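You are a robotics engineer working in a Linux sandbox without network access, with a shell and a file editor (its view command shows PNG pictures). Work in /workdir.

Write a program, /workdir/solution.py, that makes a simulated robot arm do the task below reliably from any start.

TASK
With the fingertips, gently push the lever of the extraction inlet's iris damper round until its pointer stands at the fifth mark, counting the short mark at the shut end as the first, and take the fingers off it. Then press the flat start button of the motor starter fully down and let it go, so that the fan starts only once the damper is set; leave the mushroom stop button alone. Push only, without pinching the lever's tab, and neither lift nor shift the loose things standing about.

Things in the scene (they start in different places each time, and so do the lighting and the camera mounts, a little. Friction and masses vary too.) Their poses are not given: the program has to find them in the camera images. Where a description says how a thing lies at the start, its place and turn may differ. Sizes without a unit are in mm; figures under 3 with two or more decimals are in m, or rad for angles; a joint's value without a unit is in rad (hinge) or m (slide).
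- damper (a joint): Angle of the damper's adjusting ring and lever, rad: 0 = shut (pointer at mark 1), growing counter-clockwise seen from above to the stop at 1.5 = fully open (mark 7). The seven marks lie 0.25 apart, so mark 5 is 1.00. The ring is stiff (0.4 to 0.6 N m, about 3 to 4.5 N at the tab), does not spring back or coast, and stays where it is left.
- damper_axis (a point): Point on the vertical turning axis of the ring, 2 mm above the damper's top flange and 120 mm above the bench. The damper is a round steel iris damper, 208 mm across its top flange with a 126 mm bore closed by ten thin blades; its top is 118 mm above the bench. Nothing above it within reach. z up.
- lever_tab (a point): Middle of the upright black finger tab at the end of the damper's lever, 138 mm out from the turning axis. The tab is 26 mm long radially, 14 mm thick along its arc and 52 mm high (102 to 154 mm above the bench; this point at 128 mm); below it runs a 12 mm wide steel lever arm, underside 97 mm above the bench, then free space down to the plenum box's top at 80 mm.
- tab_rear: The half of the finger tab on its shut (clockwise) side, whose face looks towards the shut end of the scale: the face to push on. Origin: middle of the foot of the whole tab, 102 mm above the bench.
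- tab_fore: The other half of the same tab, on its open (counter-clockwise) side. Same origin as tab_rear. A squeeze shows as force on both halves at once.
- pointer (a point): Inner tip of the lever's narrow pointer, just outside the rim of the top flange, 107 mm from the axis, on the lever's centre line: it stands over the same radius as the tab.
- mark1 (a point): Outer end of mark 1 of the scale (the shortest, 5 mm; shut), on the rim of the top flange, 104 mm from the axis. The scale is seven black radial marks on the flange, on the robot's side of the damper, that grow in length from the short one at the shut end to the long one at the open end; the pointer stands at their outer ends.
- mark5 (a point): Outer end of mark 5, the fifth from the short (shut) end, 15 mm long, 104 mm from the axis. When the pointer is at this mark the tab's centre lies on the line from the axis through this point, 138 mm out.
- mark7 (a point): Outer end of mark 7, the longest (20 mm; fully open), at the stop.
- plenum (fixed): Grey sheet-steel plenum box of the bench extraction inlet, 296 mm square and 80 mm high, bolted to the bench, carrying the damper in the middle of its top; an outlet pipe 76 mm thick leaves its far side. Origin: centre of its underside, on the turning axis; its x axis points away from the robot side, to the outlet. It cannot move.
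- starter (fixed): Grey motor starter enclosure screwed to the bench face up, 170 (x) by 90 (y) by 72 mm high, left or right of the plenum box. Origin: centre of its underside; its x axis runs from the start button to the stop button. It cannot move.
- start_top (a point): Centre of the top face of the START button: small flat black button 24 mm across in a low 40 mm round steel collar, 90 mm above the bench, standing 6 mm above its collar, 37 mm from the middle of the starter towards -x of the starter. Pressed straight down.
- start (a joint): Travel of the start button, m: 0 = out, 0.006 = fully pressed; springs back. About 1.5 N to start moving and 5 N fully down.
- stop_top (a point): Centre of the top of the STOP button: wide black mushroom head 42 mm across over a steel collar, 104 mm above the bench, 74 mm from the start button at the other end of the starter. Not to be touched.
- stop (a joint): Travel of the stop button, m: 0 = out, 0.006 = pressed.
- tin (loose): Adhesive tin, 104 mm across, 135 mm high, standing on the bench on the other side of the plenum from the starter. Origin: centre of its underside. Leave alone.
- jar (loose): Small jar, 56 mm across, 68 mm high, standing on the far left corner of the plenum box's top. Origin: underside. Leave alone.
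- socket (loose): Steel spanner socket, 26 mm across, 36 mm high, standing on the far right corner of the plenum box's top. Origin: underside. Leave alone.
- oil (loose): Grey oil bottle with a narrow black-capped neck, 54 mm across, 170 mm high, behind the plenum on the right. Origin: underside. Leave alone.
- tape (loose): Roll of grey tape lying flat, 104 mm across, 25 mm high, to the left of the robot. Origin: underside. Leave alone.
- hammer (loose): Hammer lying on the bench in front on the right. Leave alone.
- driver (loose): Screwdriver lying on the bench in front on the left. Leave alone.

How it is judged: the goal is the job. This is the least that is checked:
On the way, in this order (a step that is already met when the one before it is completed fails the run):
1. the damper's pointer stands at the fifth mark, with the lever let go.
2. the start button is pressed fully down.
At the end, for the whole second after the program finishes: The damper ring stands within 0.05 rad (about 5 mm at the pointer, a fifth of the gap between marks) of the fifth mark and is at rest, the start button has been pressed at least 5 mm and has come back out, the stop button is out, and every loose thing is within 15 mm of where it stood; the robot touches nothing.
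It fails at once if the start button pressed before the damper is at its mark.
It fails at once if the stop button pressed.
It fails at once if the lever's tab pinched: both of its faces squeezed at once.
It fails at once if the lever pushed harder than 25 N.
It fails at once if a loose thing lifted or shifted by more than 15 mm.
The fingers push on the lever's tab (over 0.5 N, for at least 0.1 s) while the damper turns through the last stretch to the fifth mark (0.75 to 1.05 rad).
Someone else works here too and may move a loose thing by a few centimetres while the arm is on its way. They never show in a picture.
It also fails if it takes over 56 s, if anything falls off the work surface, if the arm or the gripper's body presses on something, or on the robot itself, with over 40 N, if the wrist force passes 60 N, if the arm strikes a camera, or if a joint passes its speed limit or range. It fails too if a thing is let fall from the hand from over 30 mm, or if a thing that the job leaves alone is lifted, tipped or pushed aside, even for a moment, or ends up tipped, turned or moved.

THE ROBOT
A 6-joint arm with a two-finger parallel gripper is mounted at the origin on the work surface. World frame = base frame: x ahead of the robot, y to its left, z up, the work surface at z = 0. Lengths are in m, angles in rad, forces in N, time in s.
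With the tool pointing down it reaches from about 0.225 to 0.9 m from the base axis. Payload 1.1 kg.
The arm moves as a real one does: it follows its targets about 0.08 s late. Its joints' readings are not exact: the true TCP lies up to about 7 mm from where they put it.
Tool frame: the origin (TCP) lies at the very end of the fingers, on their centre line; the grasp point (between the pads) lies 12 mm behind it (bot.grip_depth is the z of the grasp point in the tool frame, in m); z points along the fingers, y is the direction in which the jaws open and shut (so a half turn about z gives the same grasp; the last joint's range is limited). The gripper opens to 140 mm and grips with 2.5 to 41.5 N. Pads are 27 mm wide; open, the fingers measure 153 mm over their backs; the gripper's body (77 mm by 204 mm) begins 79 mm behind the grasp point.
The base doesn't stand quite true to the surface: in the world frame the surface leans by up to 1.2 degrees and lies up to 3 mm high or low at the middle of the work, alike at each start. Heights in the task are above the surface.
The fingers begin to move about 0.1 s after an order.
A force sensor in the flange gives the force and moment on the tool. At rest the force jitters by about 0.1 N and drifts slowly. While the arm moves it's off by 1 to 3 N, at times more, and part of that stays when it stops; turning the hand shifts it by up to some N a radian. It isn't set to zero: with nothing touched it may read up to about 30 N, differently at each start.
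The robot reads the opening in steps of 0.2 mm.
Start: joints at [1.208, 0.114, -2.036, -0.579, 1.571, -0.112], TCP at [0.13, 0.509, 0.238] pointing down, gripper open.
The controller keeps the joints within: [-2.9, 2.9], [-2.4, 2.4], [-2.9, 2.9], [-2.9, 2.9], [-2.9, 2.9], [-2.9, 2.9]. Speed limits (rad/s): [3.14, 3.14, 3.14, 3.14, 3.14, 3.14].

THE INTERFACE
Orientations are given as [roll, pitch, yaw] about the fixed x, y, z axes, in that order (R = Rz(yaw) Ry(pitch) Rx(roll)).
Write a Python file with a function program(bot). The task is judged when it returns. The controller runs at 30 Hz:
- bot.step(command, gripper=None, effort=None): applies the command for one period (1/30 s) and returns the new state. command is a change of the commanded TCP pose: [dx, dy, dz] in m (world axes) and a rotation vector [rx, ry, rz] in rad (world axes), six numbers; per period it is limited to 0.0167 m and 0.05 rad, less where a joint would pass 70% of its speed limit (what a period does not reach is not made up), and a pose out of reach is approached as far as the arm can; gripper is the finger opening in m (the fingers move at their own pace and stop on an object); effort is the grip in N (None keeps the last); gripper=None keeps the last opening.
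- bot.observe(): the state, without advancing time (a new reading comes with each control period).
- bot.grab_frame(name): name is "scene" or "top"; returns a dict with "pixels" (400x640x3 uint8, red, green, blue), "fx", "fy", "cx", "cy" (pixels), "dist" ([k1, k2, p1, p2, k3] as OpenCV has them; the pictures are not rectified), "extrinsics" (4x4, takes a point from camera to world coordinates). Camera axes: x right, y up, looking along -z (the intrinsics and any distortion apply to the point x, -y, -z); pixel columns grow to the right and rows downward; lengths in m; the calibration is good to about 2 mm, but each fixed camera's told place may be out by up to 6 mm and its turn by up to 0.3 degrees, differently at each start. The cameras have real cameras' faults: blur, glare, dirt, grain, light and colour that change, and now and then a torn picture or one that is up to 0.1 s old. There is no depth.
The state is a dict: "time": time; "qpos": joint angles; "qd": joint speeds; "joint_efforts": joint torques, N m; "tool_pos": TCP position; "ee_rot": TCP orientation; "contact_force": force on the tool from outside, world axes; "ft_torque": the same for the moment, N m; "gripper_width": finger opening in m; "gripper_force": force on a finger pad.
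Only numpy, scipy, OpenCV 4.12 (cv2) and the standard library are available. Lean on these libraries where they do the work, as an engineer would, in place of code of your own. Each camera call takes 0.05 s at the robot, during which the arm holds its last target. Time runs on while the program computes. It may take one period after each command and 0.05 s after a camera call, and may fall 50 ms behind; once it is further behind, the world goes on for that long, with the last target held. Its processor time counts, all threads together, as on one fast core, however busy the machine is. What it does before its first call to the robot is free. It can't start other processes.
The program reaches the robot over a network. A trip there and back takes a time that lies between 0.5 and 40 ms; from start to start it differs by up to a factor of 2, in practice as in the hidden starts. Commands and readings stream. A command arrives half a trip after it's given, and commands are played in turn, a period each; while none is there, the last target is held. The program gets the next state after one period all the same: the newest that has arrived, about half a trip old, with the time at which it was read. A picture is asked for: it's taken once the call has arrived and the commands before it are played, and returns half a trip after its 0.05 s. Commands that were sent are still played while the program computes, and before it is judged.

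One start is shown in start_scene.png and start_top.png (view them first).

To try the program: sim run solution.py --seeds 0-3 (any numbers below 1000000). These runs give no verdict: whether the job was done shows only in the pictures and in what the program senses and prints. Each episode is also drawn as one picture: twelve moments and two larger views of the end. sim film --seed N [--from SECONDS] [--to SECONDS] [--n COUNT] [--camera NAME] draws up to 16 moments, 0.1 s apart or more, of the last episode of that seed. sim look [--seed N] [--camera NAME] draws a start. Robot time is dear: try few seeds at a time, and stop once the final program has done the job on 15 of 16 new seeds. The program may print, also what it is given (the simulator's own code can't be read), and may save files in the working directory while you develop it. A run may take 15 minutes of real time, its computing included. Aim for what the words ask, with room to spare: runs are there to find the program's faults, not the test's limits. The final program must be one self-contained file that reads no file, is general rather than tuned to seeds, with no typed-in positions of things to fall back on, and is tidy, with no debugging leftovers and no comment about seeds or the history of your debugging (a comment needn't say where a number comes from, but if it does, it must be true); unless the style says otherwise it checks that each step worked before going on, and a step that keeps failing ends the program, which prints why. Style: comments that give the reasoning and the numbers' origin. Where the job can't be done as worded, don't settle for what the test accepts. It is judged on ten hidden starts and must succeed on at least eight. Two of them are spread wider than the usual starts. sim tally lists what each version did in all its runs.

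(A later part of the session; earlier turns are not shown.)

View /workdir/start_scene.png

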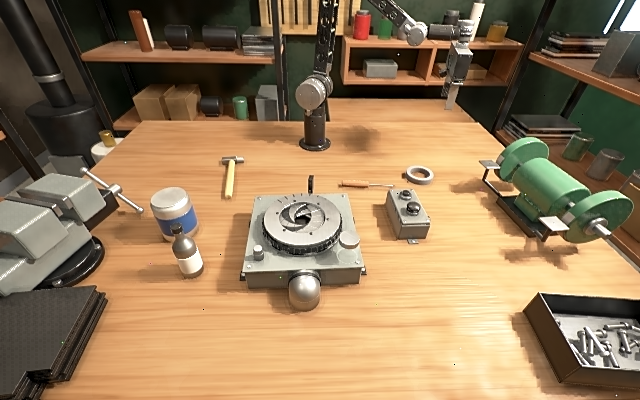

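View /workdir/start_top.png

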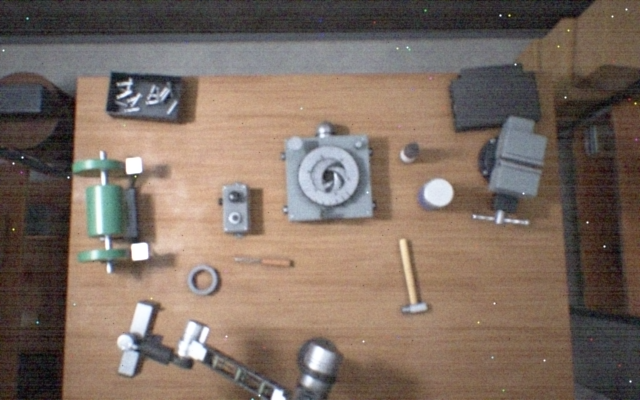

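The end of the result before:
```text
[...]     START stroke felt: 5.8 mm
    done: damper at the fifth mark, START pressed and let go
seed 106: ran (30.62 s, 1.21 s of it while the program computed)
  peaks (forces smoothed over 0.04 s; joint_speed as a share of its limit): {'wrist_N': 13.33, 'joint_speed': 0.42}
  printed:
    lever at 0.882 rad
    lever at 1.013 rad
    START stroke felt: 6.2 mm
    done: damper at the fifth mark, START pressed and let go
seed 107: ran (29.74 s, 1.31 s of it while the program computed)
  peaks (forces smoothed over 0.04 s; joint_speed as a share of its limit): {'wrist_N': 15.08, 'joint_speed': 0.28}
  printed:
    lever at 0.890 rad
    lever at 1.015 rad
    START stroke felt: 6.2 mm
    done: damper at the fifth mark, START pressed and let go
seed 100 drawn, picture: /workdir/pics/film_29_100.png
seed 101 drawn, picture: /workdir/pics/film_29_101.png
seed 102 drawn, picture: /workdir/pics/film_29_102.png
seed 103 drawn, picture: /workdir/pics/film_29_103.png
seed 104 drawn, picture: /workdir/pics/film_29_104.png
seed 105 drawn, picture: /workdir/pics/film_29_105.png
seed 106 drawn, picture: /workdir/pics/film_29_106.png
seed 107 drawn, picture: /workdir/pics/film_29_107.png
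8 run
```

```bash
cd /workdir; sim run solution.py --seeds 108-115 | grep -v drawn; python3 - <<'E'
import cv2,glob,numpy as np
F=[sorted(glob.glob(f'pics/film_*_{s}.png'))[-1] for s in range(100,116)]
for k in range(2):
    L=[]
    for f in F[8*k:8*k+8]:
        im=cv2.imread(f)
        a=cv2.resize(im[75:185,50:250],(480,264),interpolation=cv2.INTER_CUBIC);b=cv2.resize(im[675+150:675+370,700:1100],(480,264),interpolation=cv2.INTER_CUBIC)
        L.append(np.hstack([a,b]))
    cv2.imwrite(f'pics/E{k}.png',np.vstack([np.hstack(L[i:i+2]) for i in range(0,8,2)]))
E
```

View /workdir/pics/E0.png

View /workdir/pics/E1.png

```text
seed 108: ran (28.82 s, 1.05 s of it while the program computed)
  peaks (forces smoothed over 0.04 s; joint_speed as a share of its limit): {'wrist_N': 12.4, 'joint_speed': 0.3}
  printed:
    lever at 0.871 rad
    lever at 0.994 rad
    START stroke felt: 6.2 mm
    done: damper at the fifth mark, START pressed and let go
seed 109: ran (28.17 s, 1.41 s of it while the program computed)
  peaks (forces smoothed over 0.04 s; joint_speed as a share of its limit): {'wrist_N': 12.82, 'joint_speed': 0.38}
  printed:
    lever at 0.824 rad
    lever at 0.999 rad
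    START stroke felt: 6.1 mm
    done: damper at the fifth mark, START pressed and let go
seed 110: ran (29.8 s, 1.5 s of it while the program computed)
  peaks (forces smoothed over 0.04 s; joint_speed as a share of its limit): {'wrist_N': 12.76, 'joint_speed': 0.49}
  printed:
    lever at 0.891 rad
    lever at 1.019 rad
    START stroke felt: 6.2 mm
    done: damper at the fifth mark, START pressed and let go
seed 111: ran (30.02 s, 1.3 s of it while the program computed)
  peaks (forces smoothed over 0.04 s; joint_speed as a share of its limit): {'wrist_N': 14.37, 'joint_speed': 0.55}
  printed:
    lever at 0.876 rad
    lever at 0.998 rad
    START stroke felt: 6.1 mm
    done: damper at the fifth mark, START pressed and let go
seed 112: ran (28.13 s, 1.12 s of it while the program computed)
  peaks (forces smoothed over 0.04 s; joint_speed as a share of its limit): {'wrist_N': 12.79, 'joint_speed': 0.41}
  printed:
    lever at 0.889 rad
    lever at 1.011 rad
    START stroke felt: 6.2 mm
    done: damper at the fifth mark, START pressed and let go
seed 113: ran (30.17 s, 1.11 s of it while the program computed)
  peaks (forces smoothed over 0.04 s; joint_speed as a share of its limit): {'wrist_N': 12.88, 'joint_speed': 0.31}
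  printed:
    lever at 0.868 rad
    lever at 0.999 rad
    START stroke felt: 6.1 mm
    done: damper at the fifth mark, START pressed and let go
seed 114: ran (29.28 s, 1.19 s of it while the program computed)
  peaks (forces smoothed over 0.04 s; joint_speed as a share of its limit): {'wrist_N': 12.2, 'joint_speed': 0.38}
  printed:
    lever at 0.846 rad
    lever at 0.998 rad
    START stroke felt: 6.2 mm
    done: damper at the fifth mark, START pressed and let go
seed 115: ran (29.74 s, 1.0 s of it while the program computed)
  peaks (forces smoothed over 0.04 s; joint_speed as a share of its limit): {'wrist_N': 13.86, 'joint_speed': 0.27}
  printed:
    lever at 0.918 rad
    lever at 1.013 rad
    START stroke felt: 6.2 mm
    done: damper at the fifth mark, START pressed and let go
8 run
```

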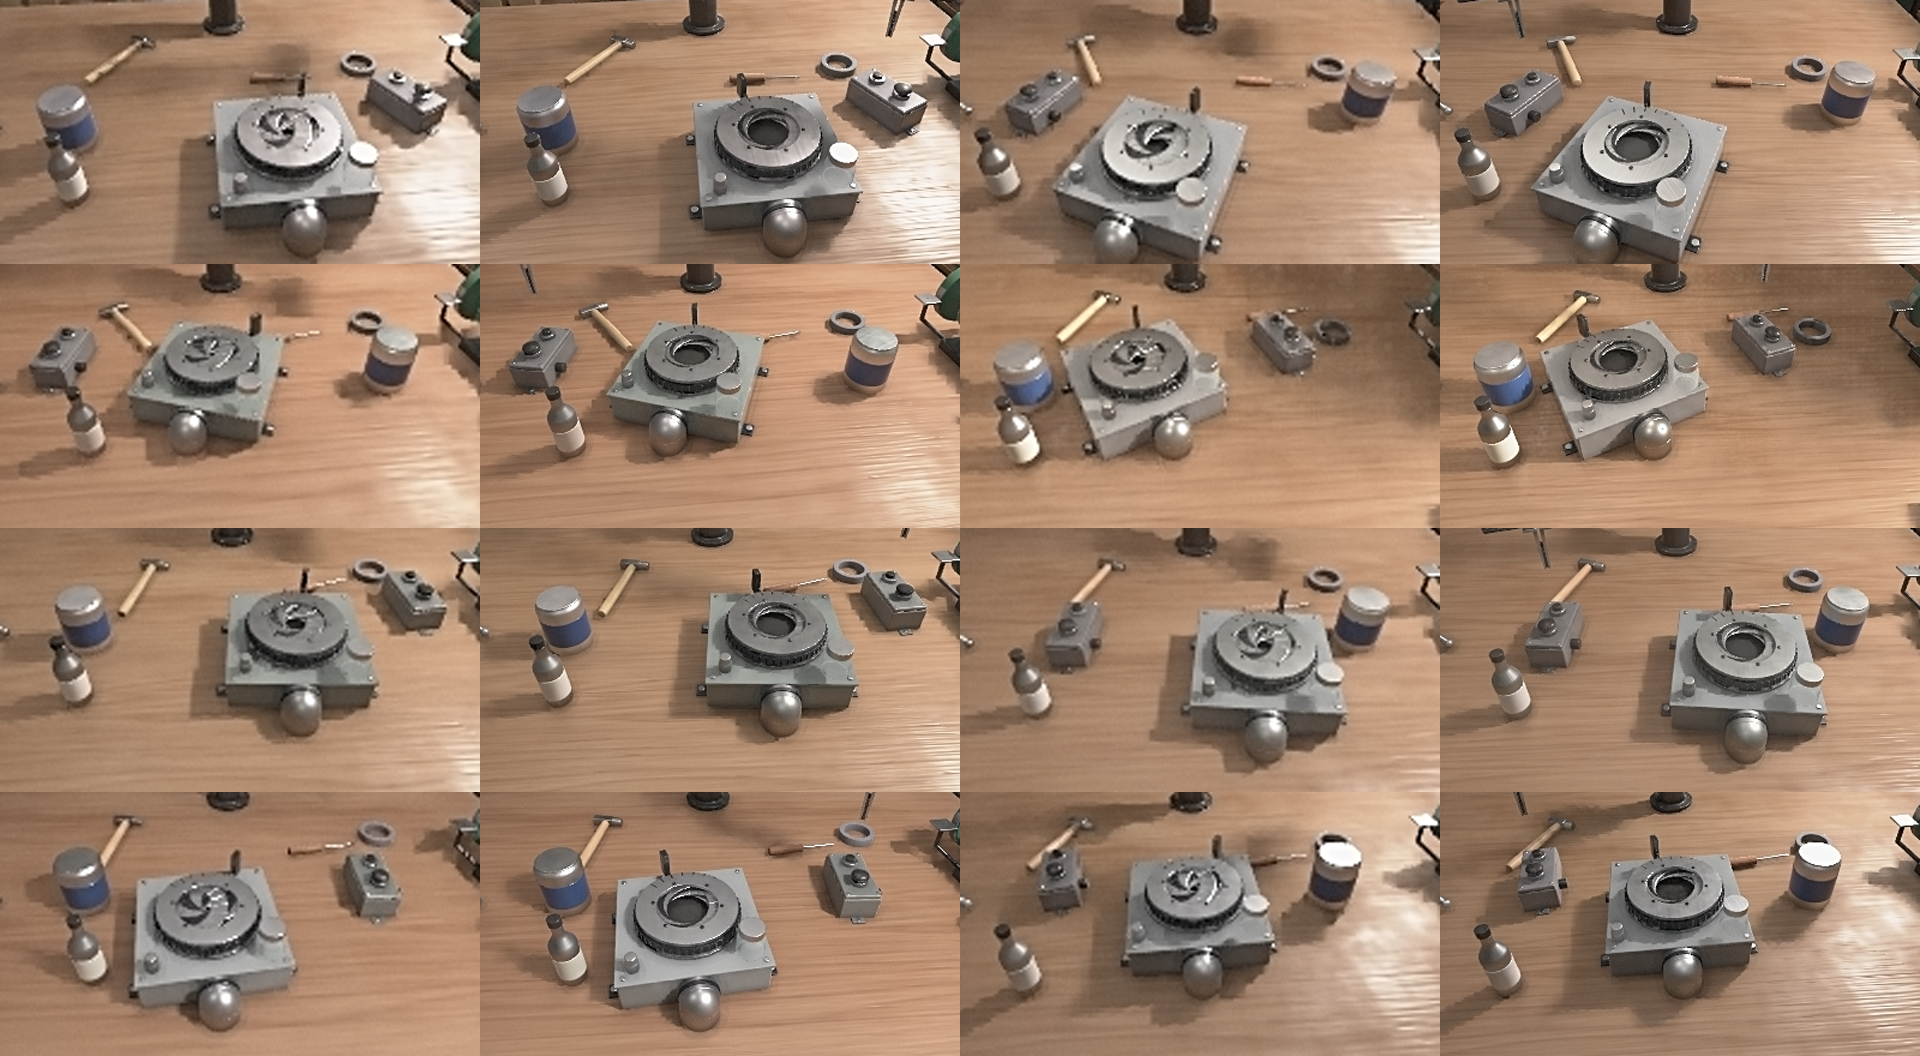

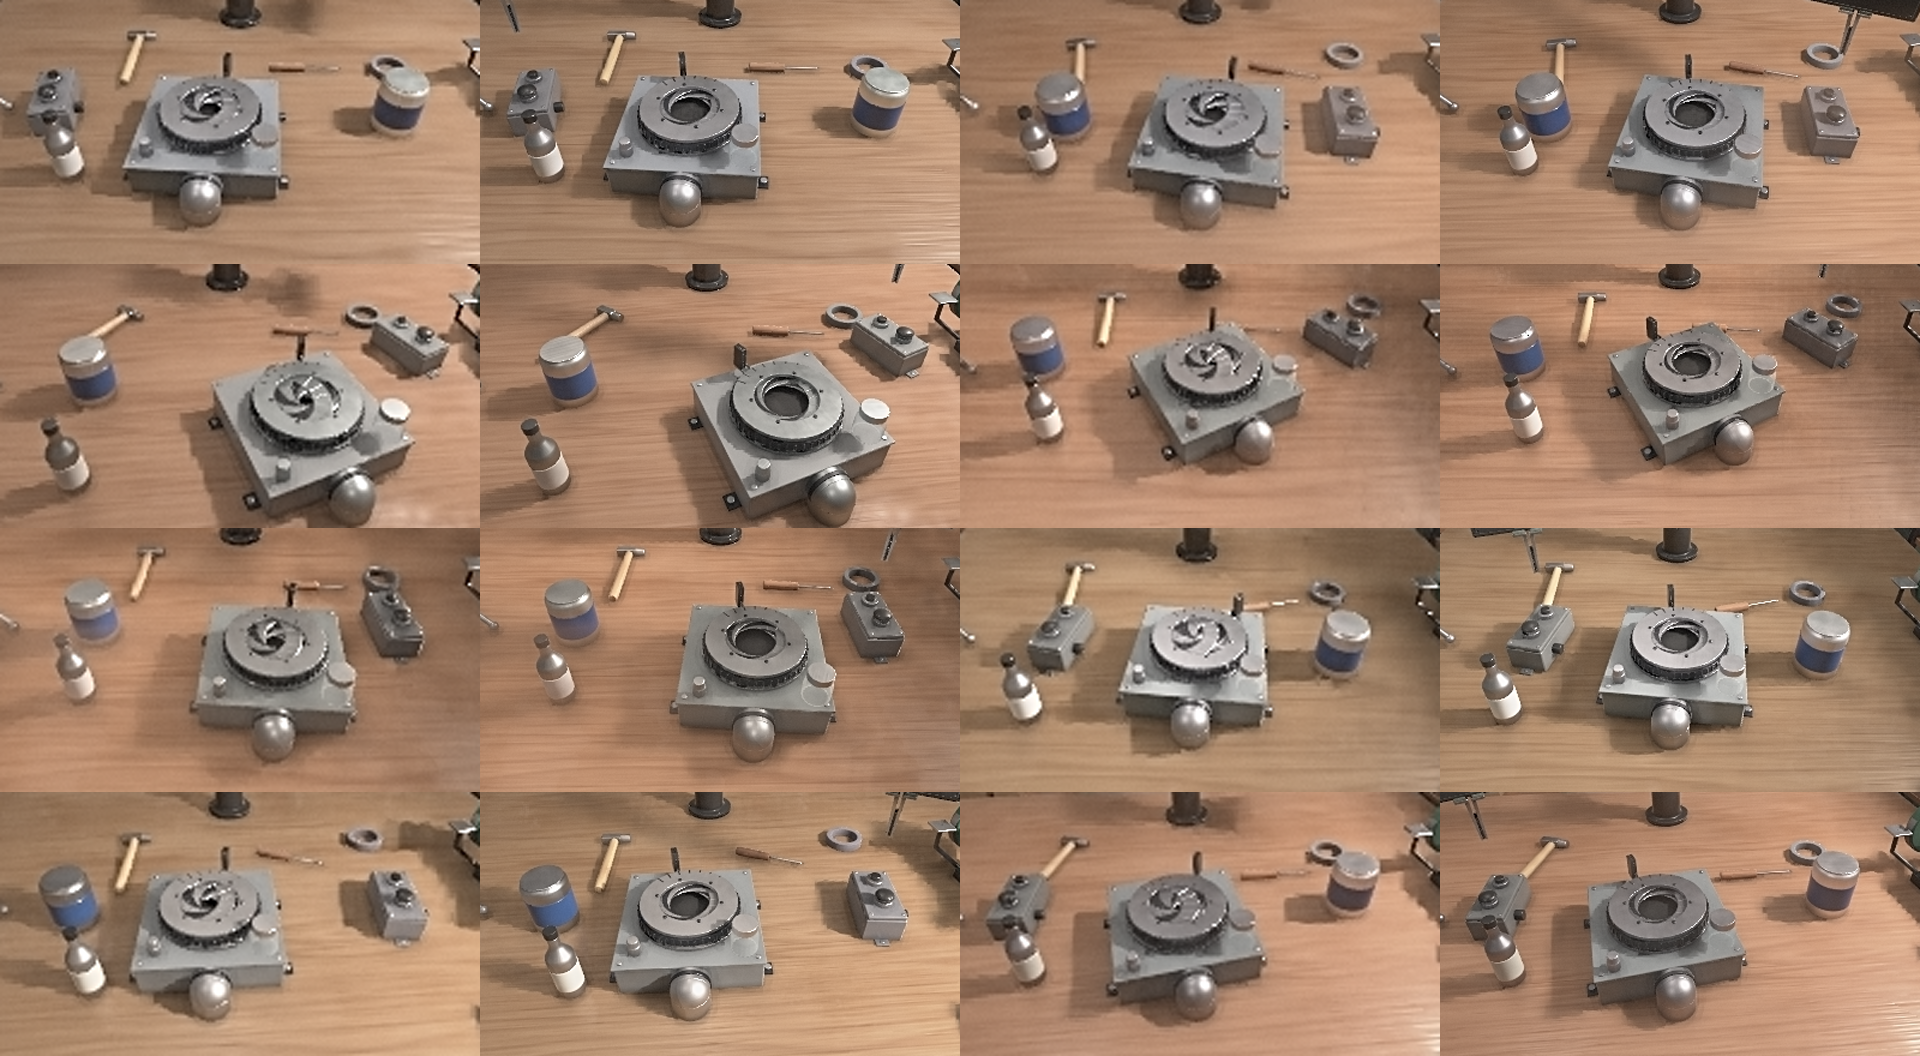

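```bash
cd /workdir; python3 - <<'E'
import cv2,glob,numpy as np
L=[]
left={100,103,104,106,109,110,111,112,114}
for s in range(100,116):
    im=cv2.imread(sorted(glob.glob(f'pics/film_*_{s}.png'))[-1])[450:675,600:900]
    x=175 if s in left else 45
    L.append(cv2.resize(im[80:150,x:x+80],(400,350),interpolation=cv2.INTER_CUBIC))
cv2.imwrite('pics/E0.png',np.vstack([np.hstack(L[i:i+4]) for i in range(0,16,4)]))
E
sim tally; sed -n '1,66p;330,520p' solution.py
```

View /workdir/pics/E0.png

```text
version 1, dev/collect.py: 8 runs, on seeds 0-7; peak wrist force 0 N, highest fall 0 mm, largest shift of a thing to be left alone 0 mm
version 2, dev/look.py: 1 runs, on seeds 1; peak wrist force 1 N, highest fall 0 mm, largest shift of a thing to be left alone 0 mm
version 3, dev/run.py: 2 runs, on seeds 1,6; peak wrist force 16 N, highest fall 0 mm, largest shift of a thing to be left alone 0 mm
version 4, dev/run.py: 4 runs, on seeds 2-5; peak wrist force 15 N, highest fall 0 mm, largest shift of a thing to be left alone 0 mm
version 5, dev/fault.py: 1 runs, on seeds 7; peak wrist force 14 N, highest fall 0 mm, largest shift of a thing to be left alone 0 mm
version 6, dev/run.py: 1 runs, on seeds 0; peak wrist force 12 N, highest fall 0 mm, largest shift of a thing to be left alone 0 mm
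version 7, dev/fault.py: 1 runs, on seeds 7; peak wrist force 13 N, highest fall 0 mm, largest shift of a thing to be left alone 0 mm
version 8, dev/run.py: 3 runs, on seeds 8-10; peak wrist force 15 N, highest fall 0 mm, largest shift of a thing to be left alone 0 mm
version 9, solution.py as it stands: 16 runs, on seeds 100-115; peak wrist force 16 N, highest fall 0 mm, largest shift of a thing to be left alone 0 mm
"""Set the iris damper to its fifth mark, then press the starter's START button.

Plan
  1. Find the plenum and the starter by fitting their known edges in both
     cameras, and read the damper's scale in the sharper scene camera.
  2. Push the tab with the back of the shut fingers (which cannot pinch it), in
     strokes.  After each stroke the hand lifts clear and the lever is read
     against the scale in the same camera, so camera and arm errors cancel.
  3. Sight the fingertips over the START button, press it down to its stop, and
     confirm the length of the stroke with the force sensor.

Units are m, rad, N and s.  Sizes are from the task description unless a comment
says otherwise.  A thing's pose is (x, y, yaw); the hand's is (x, y, z, yaw).
"""
import itertools

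import cv2
import numpy as np
from scipy import optimize, signal

cv2.setNumThreads(1)  # processor time counts for all threads together

# Damper.  Lever angles are counted from the shut end, as on the scale.
PLENUM_SIZE, PLENUM_Z = (0.296, 0.296), 0.080
FLANGE_R, BORE_R, FLANGE_Z = 0.104, 0.063, 0.118
MARK_ANGLES = 0.25 * np.arange(7)
MARK_LENGTHS = np.linspace(0.005, 0.020, 7)
GOAL = MARK_ANGLES[4]
TAB_R, TAB_LENGTH, TAB_THICKNESS, TAB_Z = 0.138, 0.026, 0.014, (0.102, 0.154)
SHUT_BEARING = np.pi - MARK_ANGLES[3]  # pictures show the middle mark on the plenum's -x axis

# Starter, in its own frame.
STARTER_SIZE, STARTER_Z = (0.170, 0.090), 0.072
START_X, START_R, START_Z = -0.037, 0.012, 0.090
COLLAR_R, COLLAR_Z = 0.020, 0.084
STOP_X, STOP_R, STOP_Z = 0.037, 0.021, 0.104
START_TRAVEL, START_PRELOAD, START_FULL_FORCE = 0.006, 1.5, 5.0

# Shut fingers: 27 mm wide and 153 - 140 mm thick at the tips.  Estimated from
# close-up pictures: each back flares by 4.5 mm in 80 mm.
FINGER_WIDTH, FINGER_THICKNESS, FINGER_FLARE = 0.027, 0.013, 0.055

# Fingertip heights.
CLEAR_Z = 0.200  # 30 mm over the tallest loose thing, the oil bottle
PUSH_Z = 0.132   # 14 mm over the flange, covering the top 22 mm of the tab
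SIGHT_Z = 0.140  # high enough over the starter to be seen against the bench

RATE = 30
GRIP = 20.0  # mid-range; only keeps the fingers together
TRAVEL_SPEED, LIFT_SPEED, LOWER_SPEED, PUSH_SPEED = 0.22, 0.12, 0.06, 0.035  # mean speeds
TURN_SPEED = 0.8     # rad/s, a quarter of the joints' limit
PRESS_SPEED = 0.006  # the arm's lag then carries it under 1 mm past the button's stop

BUMP_FORCE = 8.0   # well above the 1 to 3 N the sensor is off by in motion
PUSH_FORCE = 17.0  # the ring needs 4.5 N at most, the sensor drifts as the hand turns; 25 N fails
PRESS_FORCE = 9.0  # the 5 N of a fully pressed button, plus the sensor's error

LEVER_TOLERANCE = 0.02  # the task allows 0.05; the rest is left for the reading's error
WORST_LEAD = 0.13       # 18 mm at the tab: the scene camera's and the arm's stated errors added up
RUN_UP = 0.09           # the fingers come down a further 12 mm behind the tab
MAX_STROKES = 5         # two are normal; five still leave time to press the button
MIN_STROKE = 0.0055     # the felt stroke includes a little give at the stop; 5 mm are required

# Lowest accepted match scores, set below what true matches gave in trial pictures.
MIN_DAMPER_SCORE, MIN_SCALE_CONTRAST, MIN_TAB_SCORE = 0.25, 0.04, 0.2
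MIN_STARTER_SCORE, MIN_STARTER_MARGIN, MIN_SEAM_SCORE = 0.7, 0.06, 0.12
    if best < MIN_SEAM_SCORE:
        raise Failure(f"fingertips not recognised (score {best:.2f})")
    return offset


# ------------------------------------------------------------------ motion

class Arm:
    """Moves the hand, shut and pointing down."""

    def __init__(self, bot):
        self.bot = bot
        self.state = bot.observe()
        self.target = self.pose

    @property
    def pose(self):
        return np.r_[self.state["tool_pos"], self.state["ee_rot"][2]]

    @property
    def force(self):
        return np.asarray(self.state["contact_force"])

    def look(self, camera, count=6):
        return View([self.bot.grab_frame(camera) for _ in range(count)])

    def step(self, target):
        dx, dy, dz, turn = target - self.target
        self.state = self.bot.step([dx, dy, dz, 0, 0, turn], gripper=0.0, effort=GRIP)
        self.target = target

    def rest(self, seconds):
        """Hold still.  Returns the mean force once settled, since the sensor has no zero."""
        forces = []
        for _ in range(round(seconds * RATE)):
            self.step(self.target)
            forces.append(self.force)
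        return np.mean(forces[len(forces) // 2:], axis=0)

    def follow(self, path, seconds, force_limit=None):
        """Ease along path(0..1).  Stops and returns False if the force changes by force_limit."""
        zero = self.rest(0.2) if force_limit else None
        for t in np.linspace(0, 1, round(seconds * RATE) + 1)[1:]:
            self.step(path((1 - np.cos(np.pi * t)) / 2))
            if force_limit and np.linalg.norm(self.force - zero) > force_limit:
                return False
        return True

    def move(self, goal, speed, force_limit=None):
        start, change = self.target, goal - self.target
        seconds = max(np.linalg.norm(change[:3]) / speed, abs(change[3]) / TURN_SPEED, 0.4)
        return self.follow(lambda u: start + u * change, seconds, force_limit)

    def to_height(self, z, speed, force_limit=None):
        return self.move(np.r_[self.target[:2], z, self.target[3]], speed, force_limit)

    def rise(self):
        if self.target[2] < CLEAR_Z - 0.001:
            self.to_height(CLEAR_Z, LIFT_SPEED)

    def travel(self, goal):
        """Cross over at a height that clears everything, and check the arrival."""
        self.rise()
        self.move(np.r_[goal[:2], CLEAR_Z, goal[3]], TRAVEL_SPEED)
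        self.rest(0.25)
        miss = np.linalg.norm((self.pose - self.target)[:3])
        if miss > 0.008:  # it normally settles within about 1 mm
            raise Failure(f"the arm stopped {1000 * miss:.0f} mm from its target")


# ---------------------------------------------------------------- the task

def survey(arm):
    """Find everything before moving, while the arm hides nothing.

    The damper and the starter are bolted down, so their places stay good; the loose
    things need no finding, since the hand only comes down over those two.
    """
    scene, top = arm.look("scene", 9), arm.look("top")
    damper, damper_from_top = find_damper(scene, top)
    angle = read_lever(scene, damper, MARK_ANGLES[0] - 0.05, MARK_ANGLES[-1] + 0.05)
    button, button_from_top = find_start_button(scene, top, damper, damper_from_top)
    return damper, angle, button, button_from_top, scene.origin


def push_lever(arm, damper, start, end):
    """One stroke along the tab's arc.  Returns False if an unexpected force cut it short.

    `start` and `end` are the lever angles at which the fingers would just touch the tab.
    """
    side = np.sign(end - start)
    standoff = (TAB_THICKNESS + FINGER_THICKNESS) / 2 + FINGER_FLARE * (TAB_Z[1] - PUSH_Z)

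    def hand(angle):
        # The hand turns with the lever, so a finger's flat back stays square to the tab.
        frame = lever_frame(damper, angle)
        return np.r_[place([TAB_R, -side * standoff, PUSH_Z], frame), frame[2] - np.pi]

    arm.travel(hand(start))
    whole = arm.to_height(PUSH_Z, LOWER_SPEED, BUMP_FORCE)
    if whole:
        seconds = max(abs(end - start) * TAB_R / PUSH_SPEED, 1.0)
        whole = arm.follow(lambda u: hand(start + u * (end - start)), seconds, PUSH_FORCE)
        if whole:
            arm.rest(0.3)  # let the lagging arm finish the stroke
        # Back off by 10 mm first, so that rising cannot drag the tab.
        reached = arm.target[3] + np.pi - lever_frame(damper, 0)[2]
        arm.move(hand(reached - side * 0.01 / TAB_R), LOWER_SPEED)
    arm.rise()
    arm.rest(0.2)
    return whole


def set_damper(arm, damper, angle):
    """Push the lever from `angle` to the fifth mark, leaving the hand clear of it."""
    # Camera and arm errors make the lever end up some `lead` beyond the angle a stroke is
    # aimed at.  The first stroke allows for the worst case, so it starts well behind the tab
    # and stops short; it also measures the lead for the next.
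    lead, doubt = 0.0, WORST_LEAD
    for _ in range(MAX_STROKES):
        side = 1 if angle < GOAL else -1
        start, end = angle - lead - side * (doubt + RUN_UP), GOAL - lead - side * doubt
        whole = push_lever(arm, damper, start, end)
        low, high = min(angle, GOAL) - 0.1, max(angle, GOAL) + 0.1
        angle = retried(lambda: read_lever(arm.look("scene"), damper, low, high))
        print(f"lever at {angle:.3f} rad" + ("" if whole else " (stroke cut short by the force guard)"))
        if abs(angle - GOAL) < LEVER_TOLERANCE:
            return
        if whole:
            lead, doubt = angle - end, 0.0
    raise Failure(f"the lever stands at {angle:.3f} rad after {MAX_STROKES} strokes")


def felt_stroke(heights, forces):
    """Travel from first touch to the lowest point, by fitting the button's spring to the forces."""
    above = heights - heights.min()
    use = (above > 0.0007) & (above < 2 * START_TRAVEL)  # leaves out the steep rise at the stop
    if use.sum() < 10:
        return 0.0

    def misfit(stroke):
        pressed = stroke - above[use]
        spring = START_PRELOAD + (START_FULL_FORCE - START_PRELOAD) * pressed / START_TRAVEL
        rest = forces[use] - np.where(pressed > 0, spring, 0)
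        return np.var(signal.detrend(rest))  # the sensor's offset and drift are unknown

    return min(np.arange(0, 1.5 * START_TRAVEL, 0.0001), key=misfit)


def press_down(arm, aim):
    """Press straight down at `aim` until something stops the fingers; returns the stroke felt."""
    # The search spans 18 mm either way: the arm's error, the bench's height and its lean.
    if not arm.move(np.r_[aim[:2], START_Z + 0.018, arm.target[3]], LOWER_SPEED, BUMP_FORCE):
        return 0.0
    zero = arm.rest(0.4)[2]
    record = []
    while arm.force[2] - zero < PRESS_FORCE:
        if arm.target[2] < COLLAR_Z - 0.018:
            return 0.0
        arm.step(arm.target - [0, 0, PRESS_SPEED / RATE, 0])
        record.append((arm.pose[2], arm.force[2]))
    arm.rest(0.3)
    record.append((arm.pose[2], arm.force[2]))
    return felt_stroke(*np.array(record).T)


def press_start(arm, button, button_from_top, camera):
    """Press START to its stop and let it go."""
    # With the hand facing the scene camera, the tips' 13 mm side lies across the line of
    # sight, where sighting them puts the aim right.  Their 27 mm side lies along it, where
    # the two cameras' mean has to do: the tips meet the button up to 25 mm off either way,
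    # and it would take 39 mm to touch STOP.
    towards = camera - button
    yaw = np.arctan2(towards[1], towards[0])
    sideways = np.array([-np.sin(yaw), np.cos(yaw), 0])
    rough = (button + button_from_top) / 2
    arm.travel(np.r_[rough, yaw])
    if not arm.to_height(SIGHT_Z, LOWER_SPEED, 2 * BUMP_FORCE):  # no retry here, so a wider guard
        raise Failure("the hand met something above the starter")
    arm.rest(0.3)

    aims = [rough, rough]  # the second try does without the sighting, in case that misled
    try:
        offset = retried(lambda: sight_fingers(arm.look("scene"), arm.pose))
        aims[0] = rough + sideways * ((button - rough) @ sideways - offset)
    except Failure as why:
        print(f"{why}; aiming by the cameras alone")
    for aim in aims:
        stroke = press_down(arm, aim)
        arm.to_height(SIGHT_Z, LOWER_SPEED)
        print(f"START stroke felt: {1000 * stroke:.1f} mm")
```

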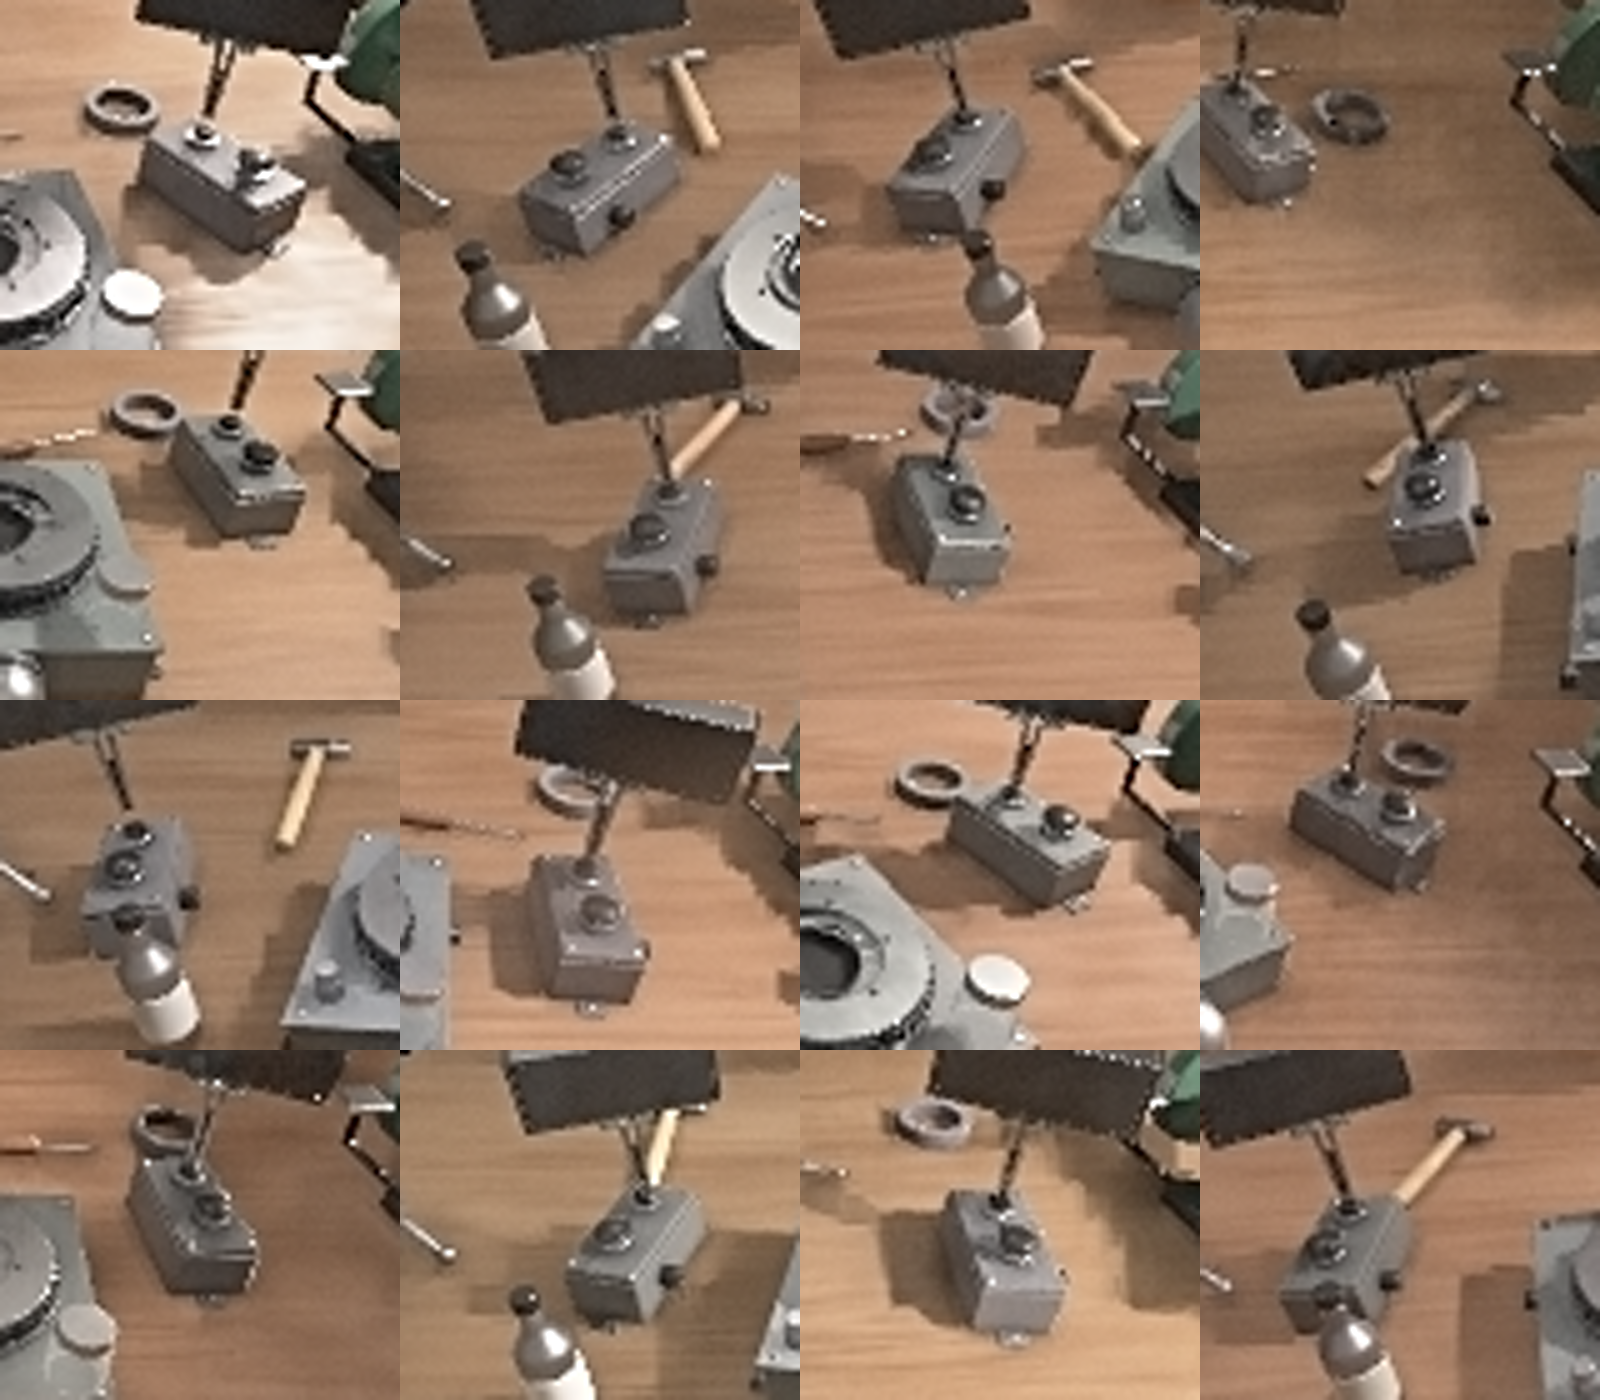

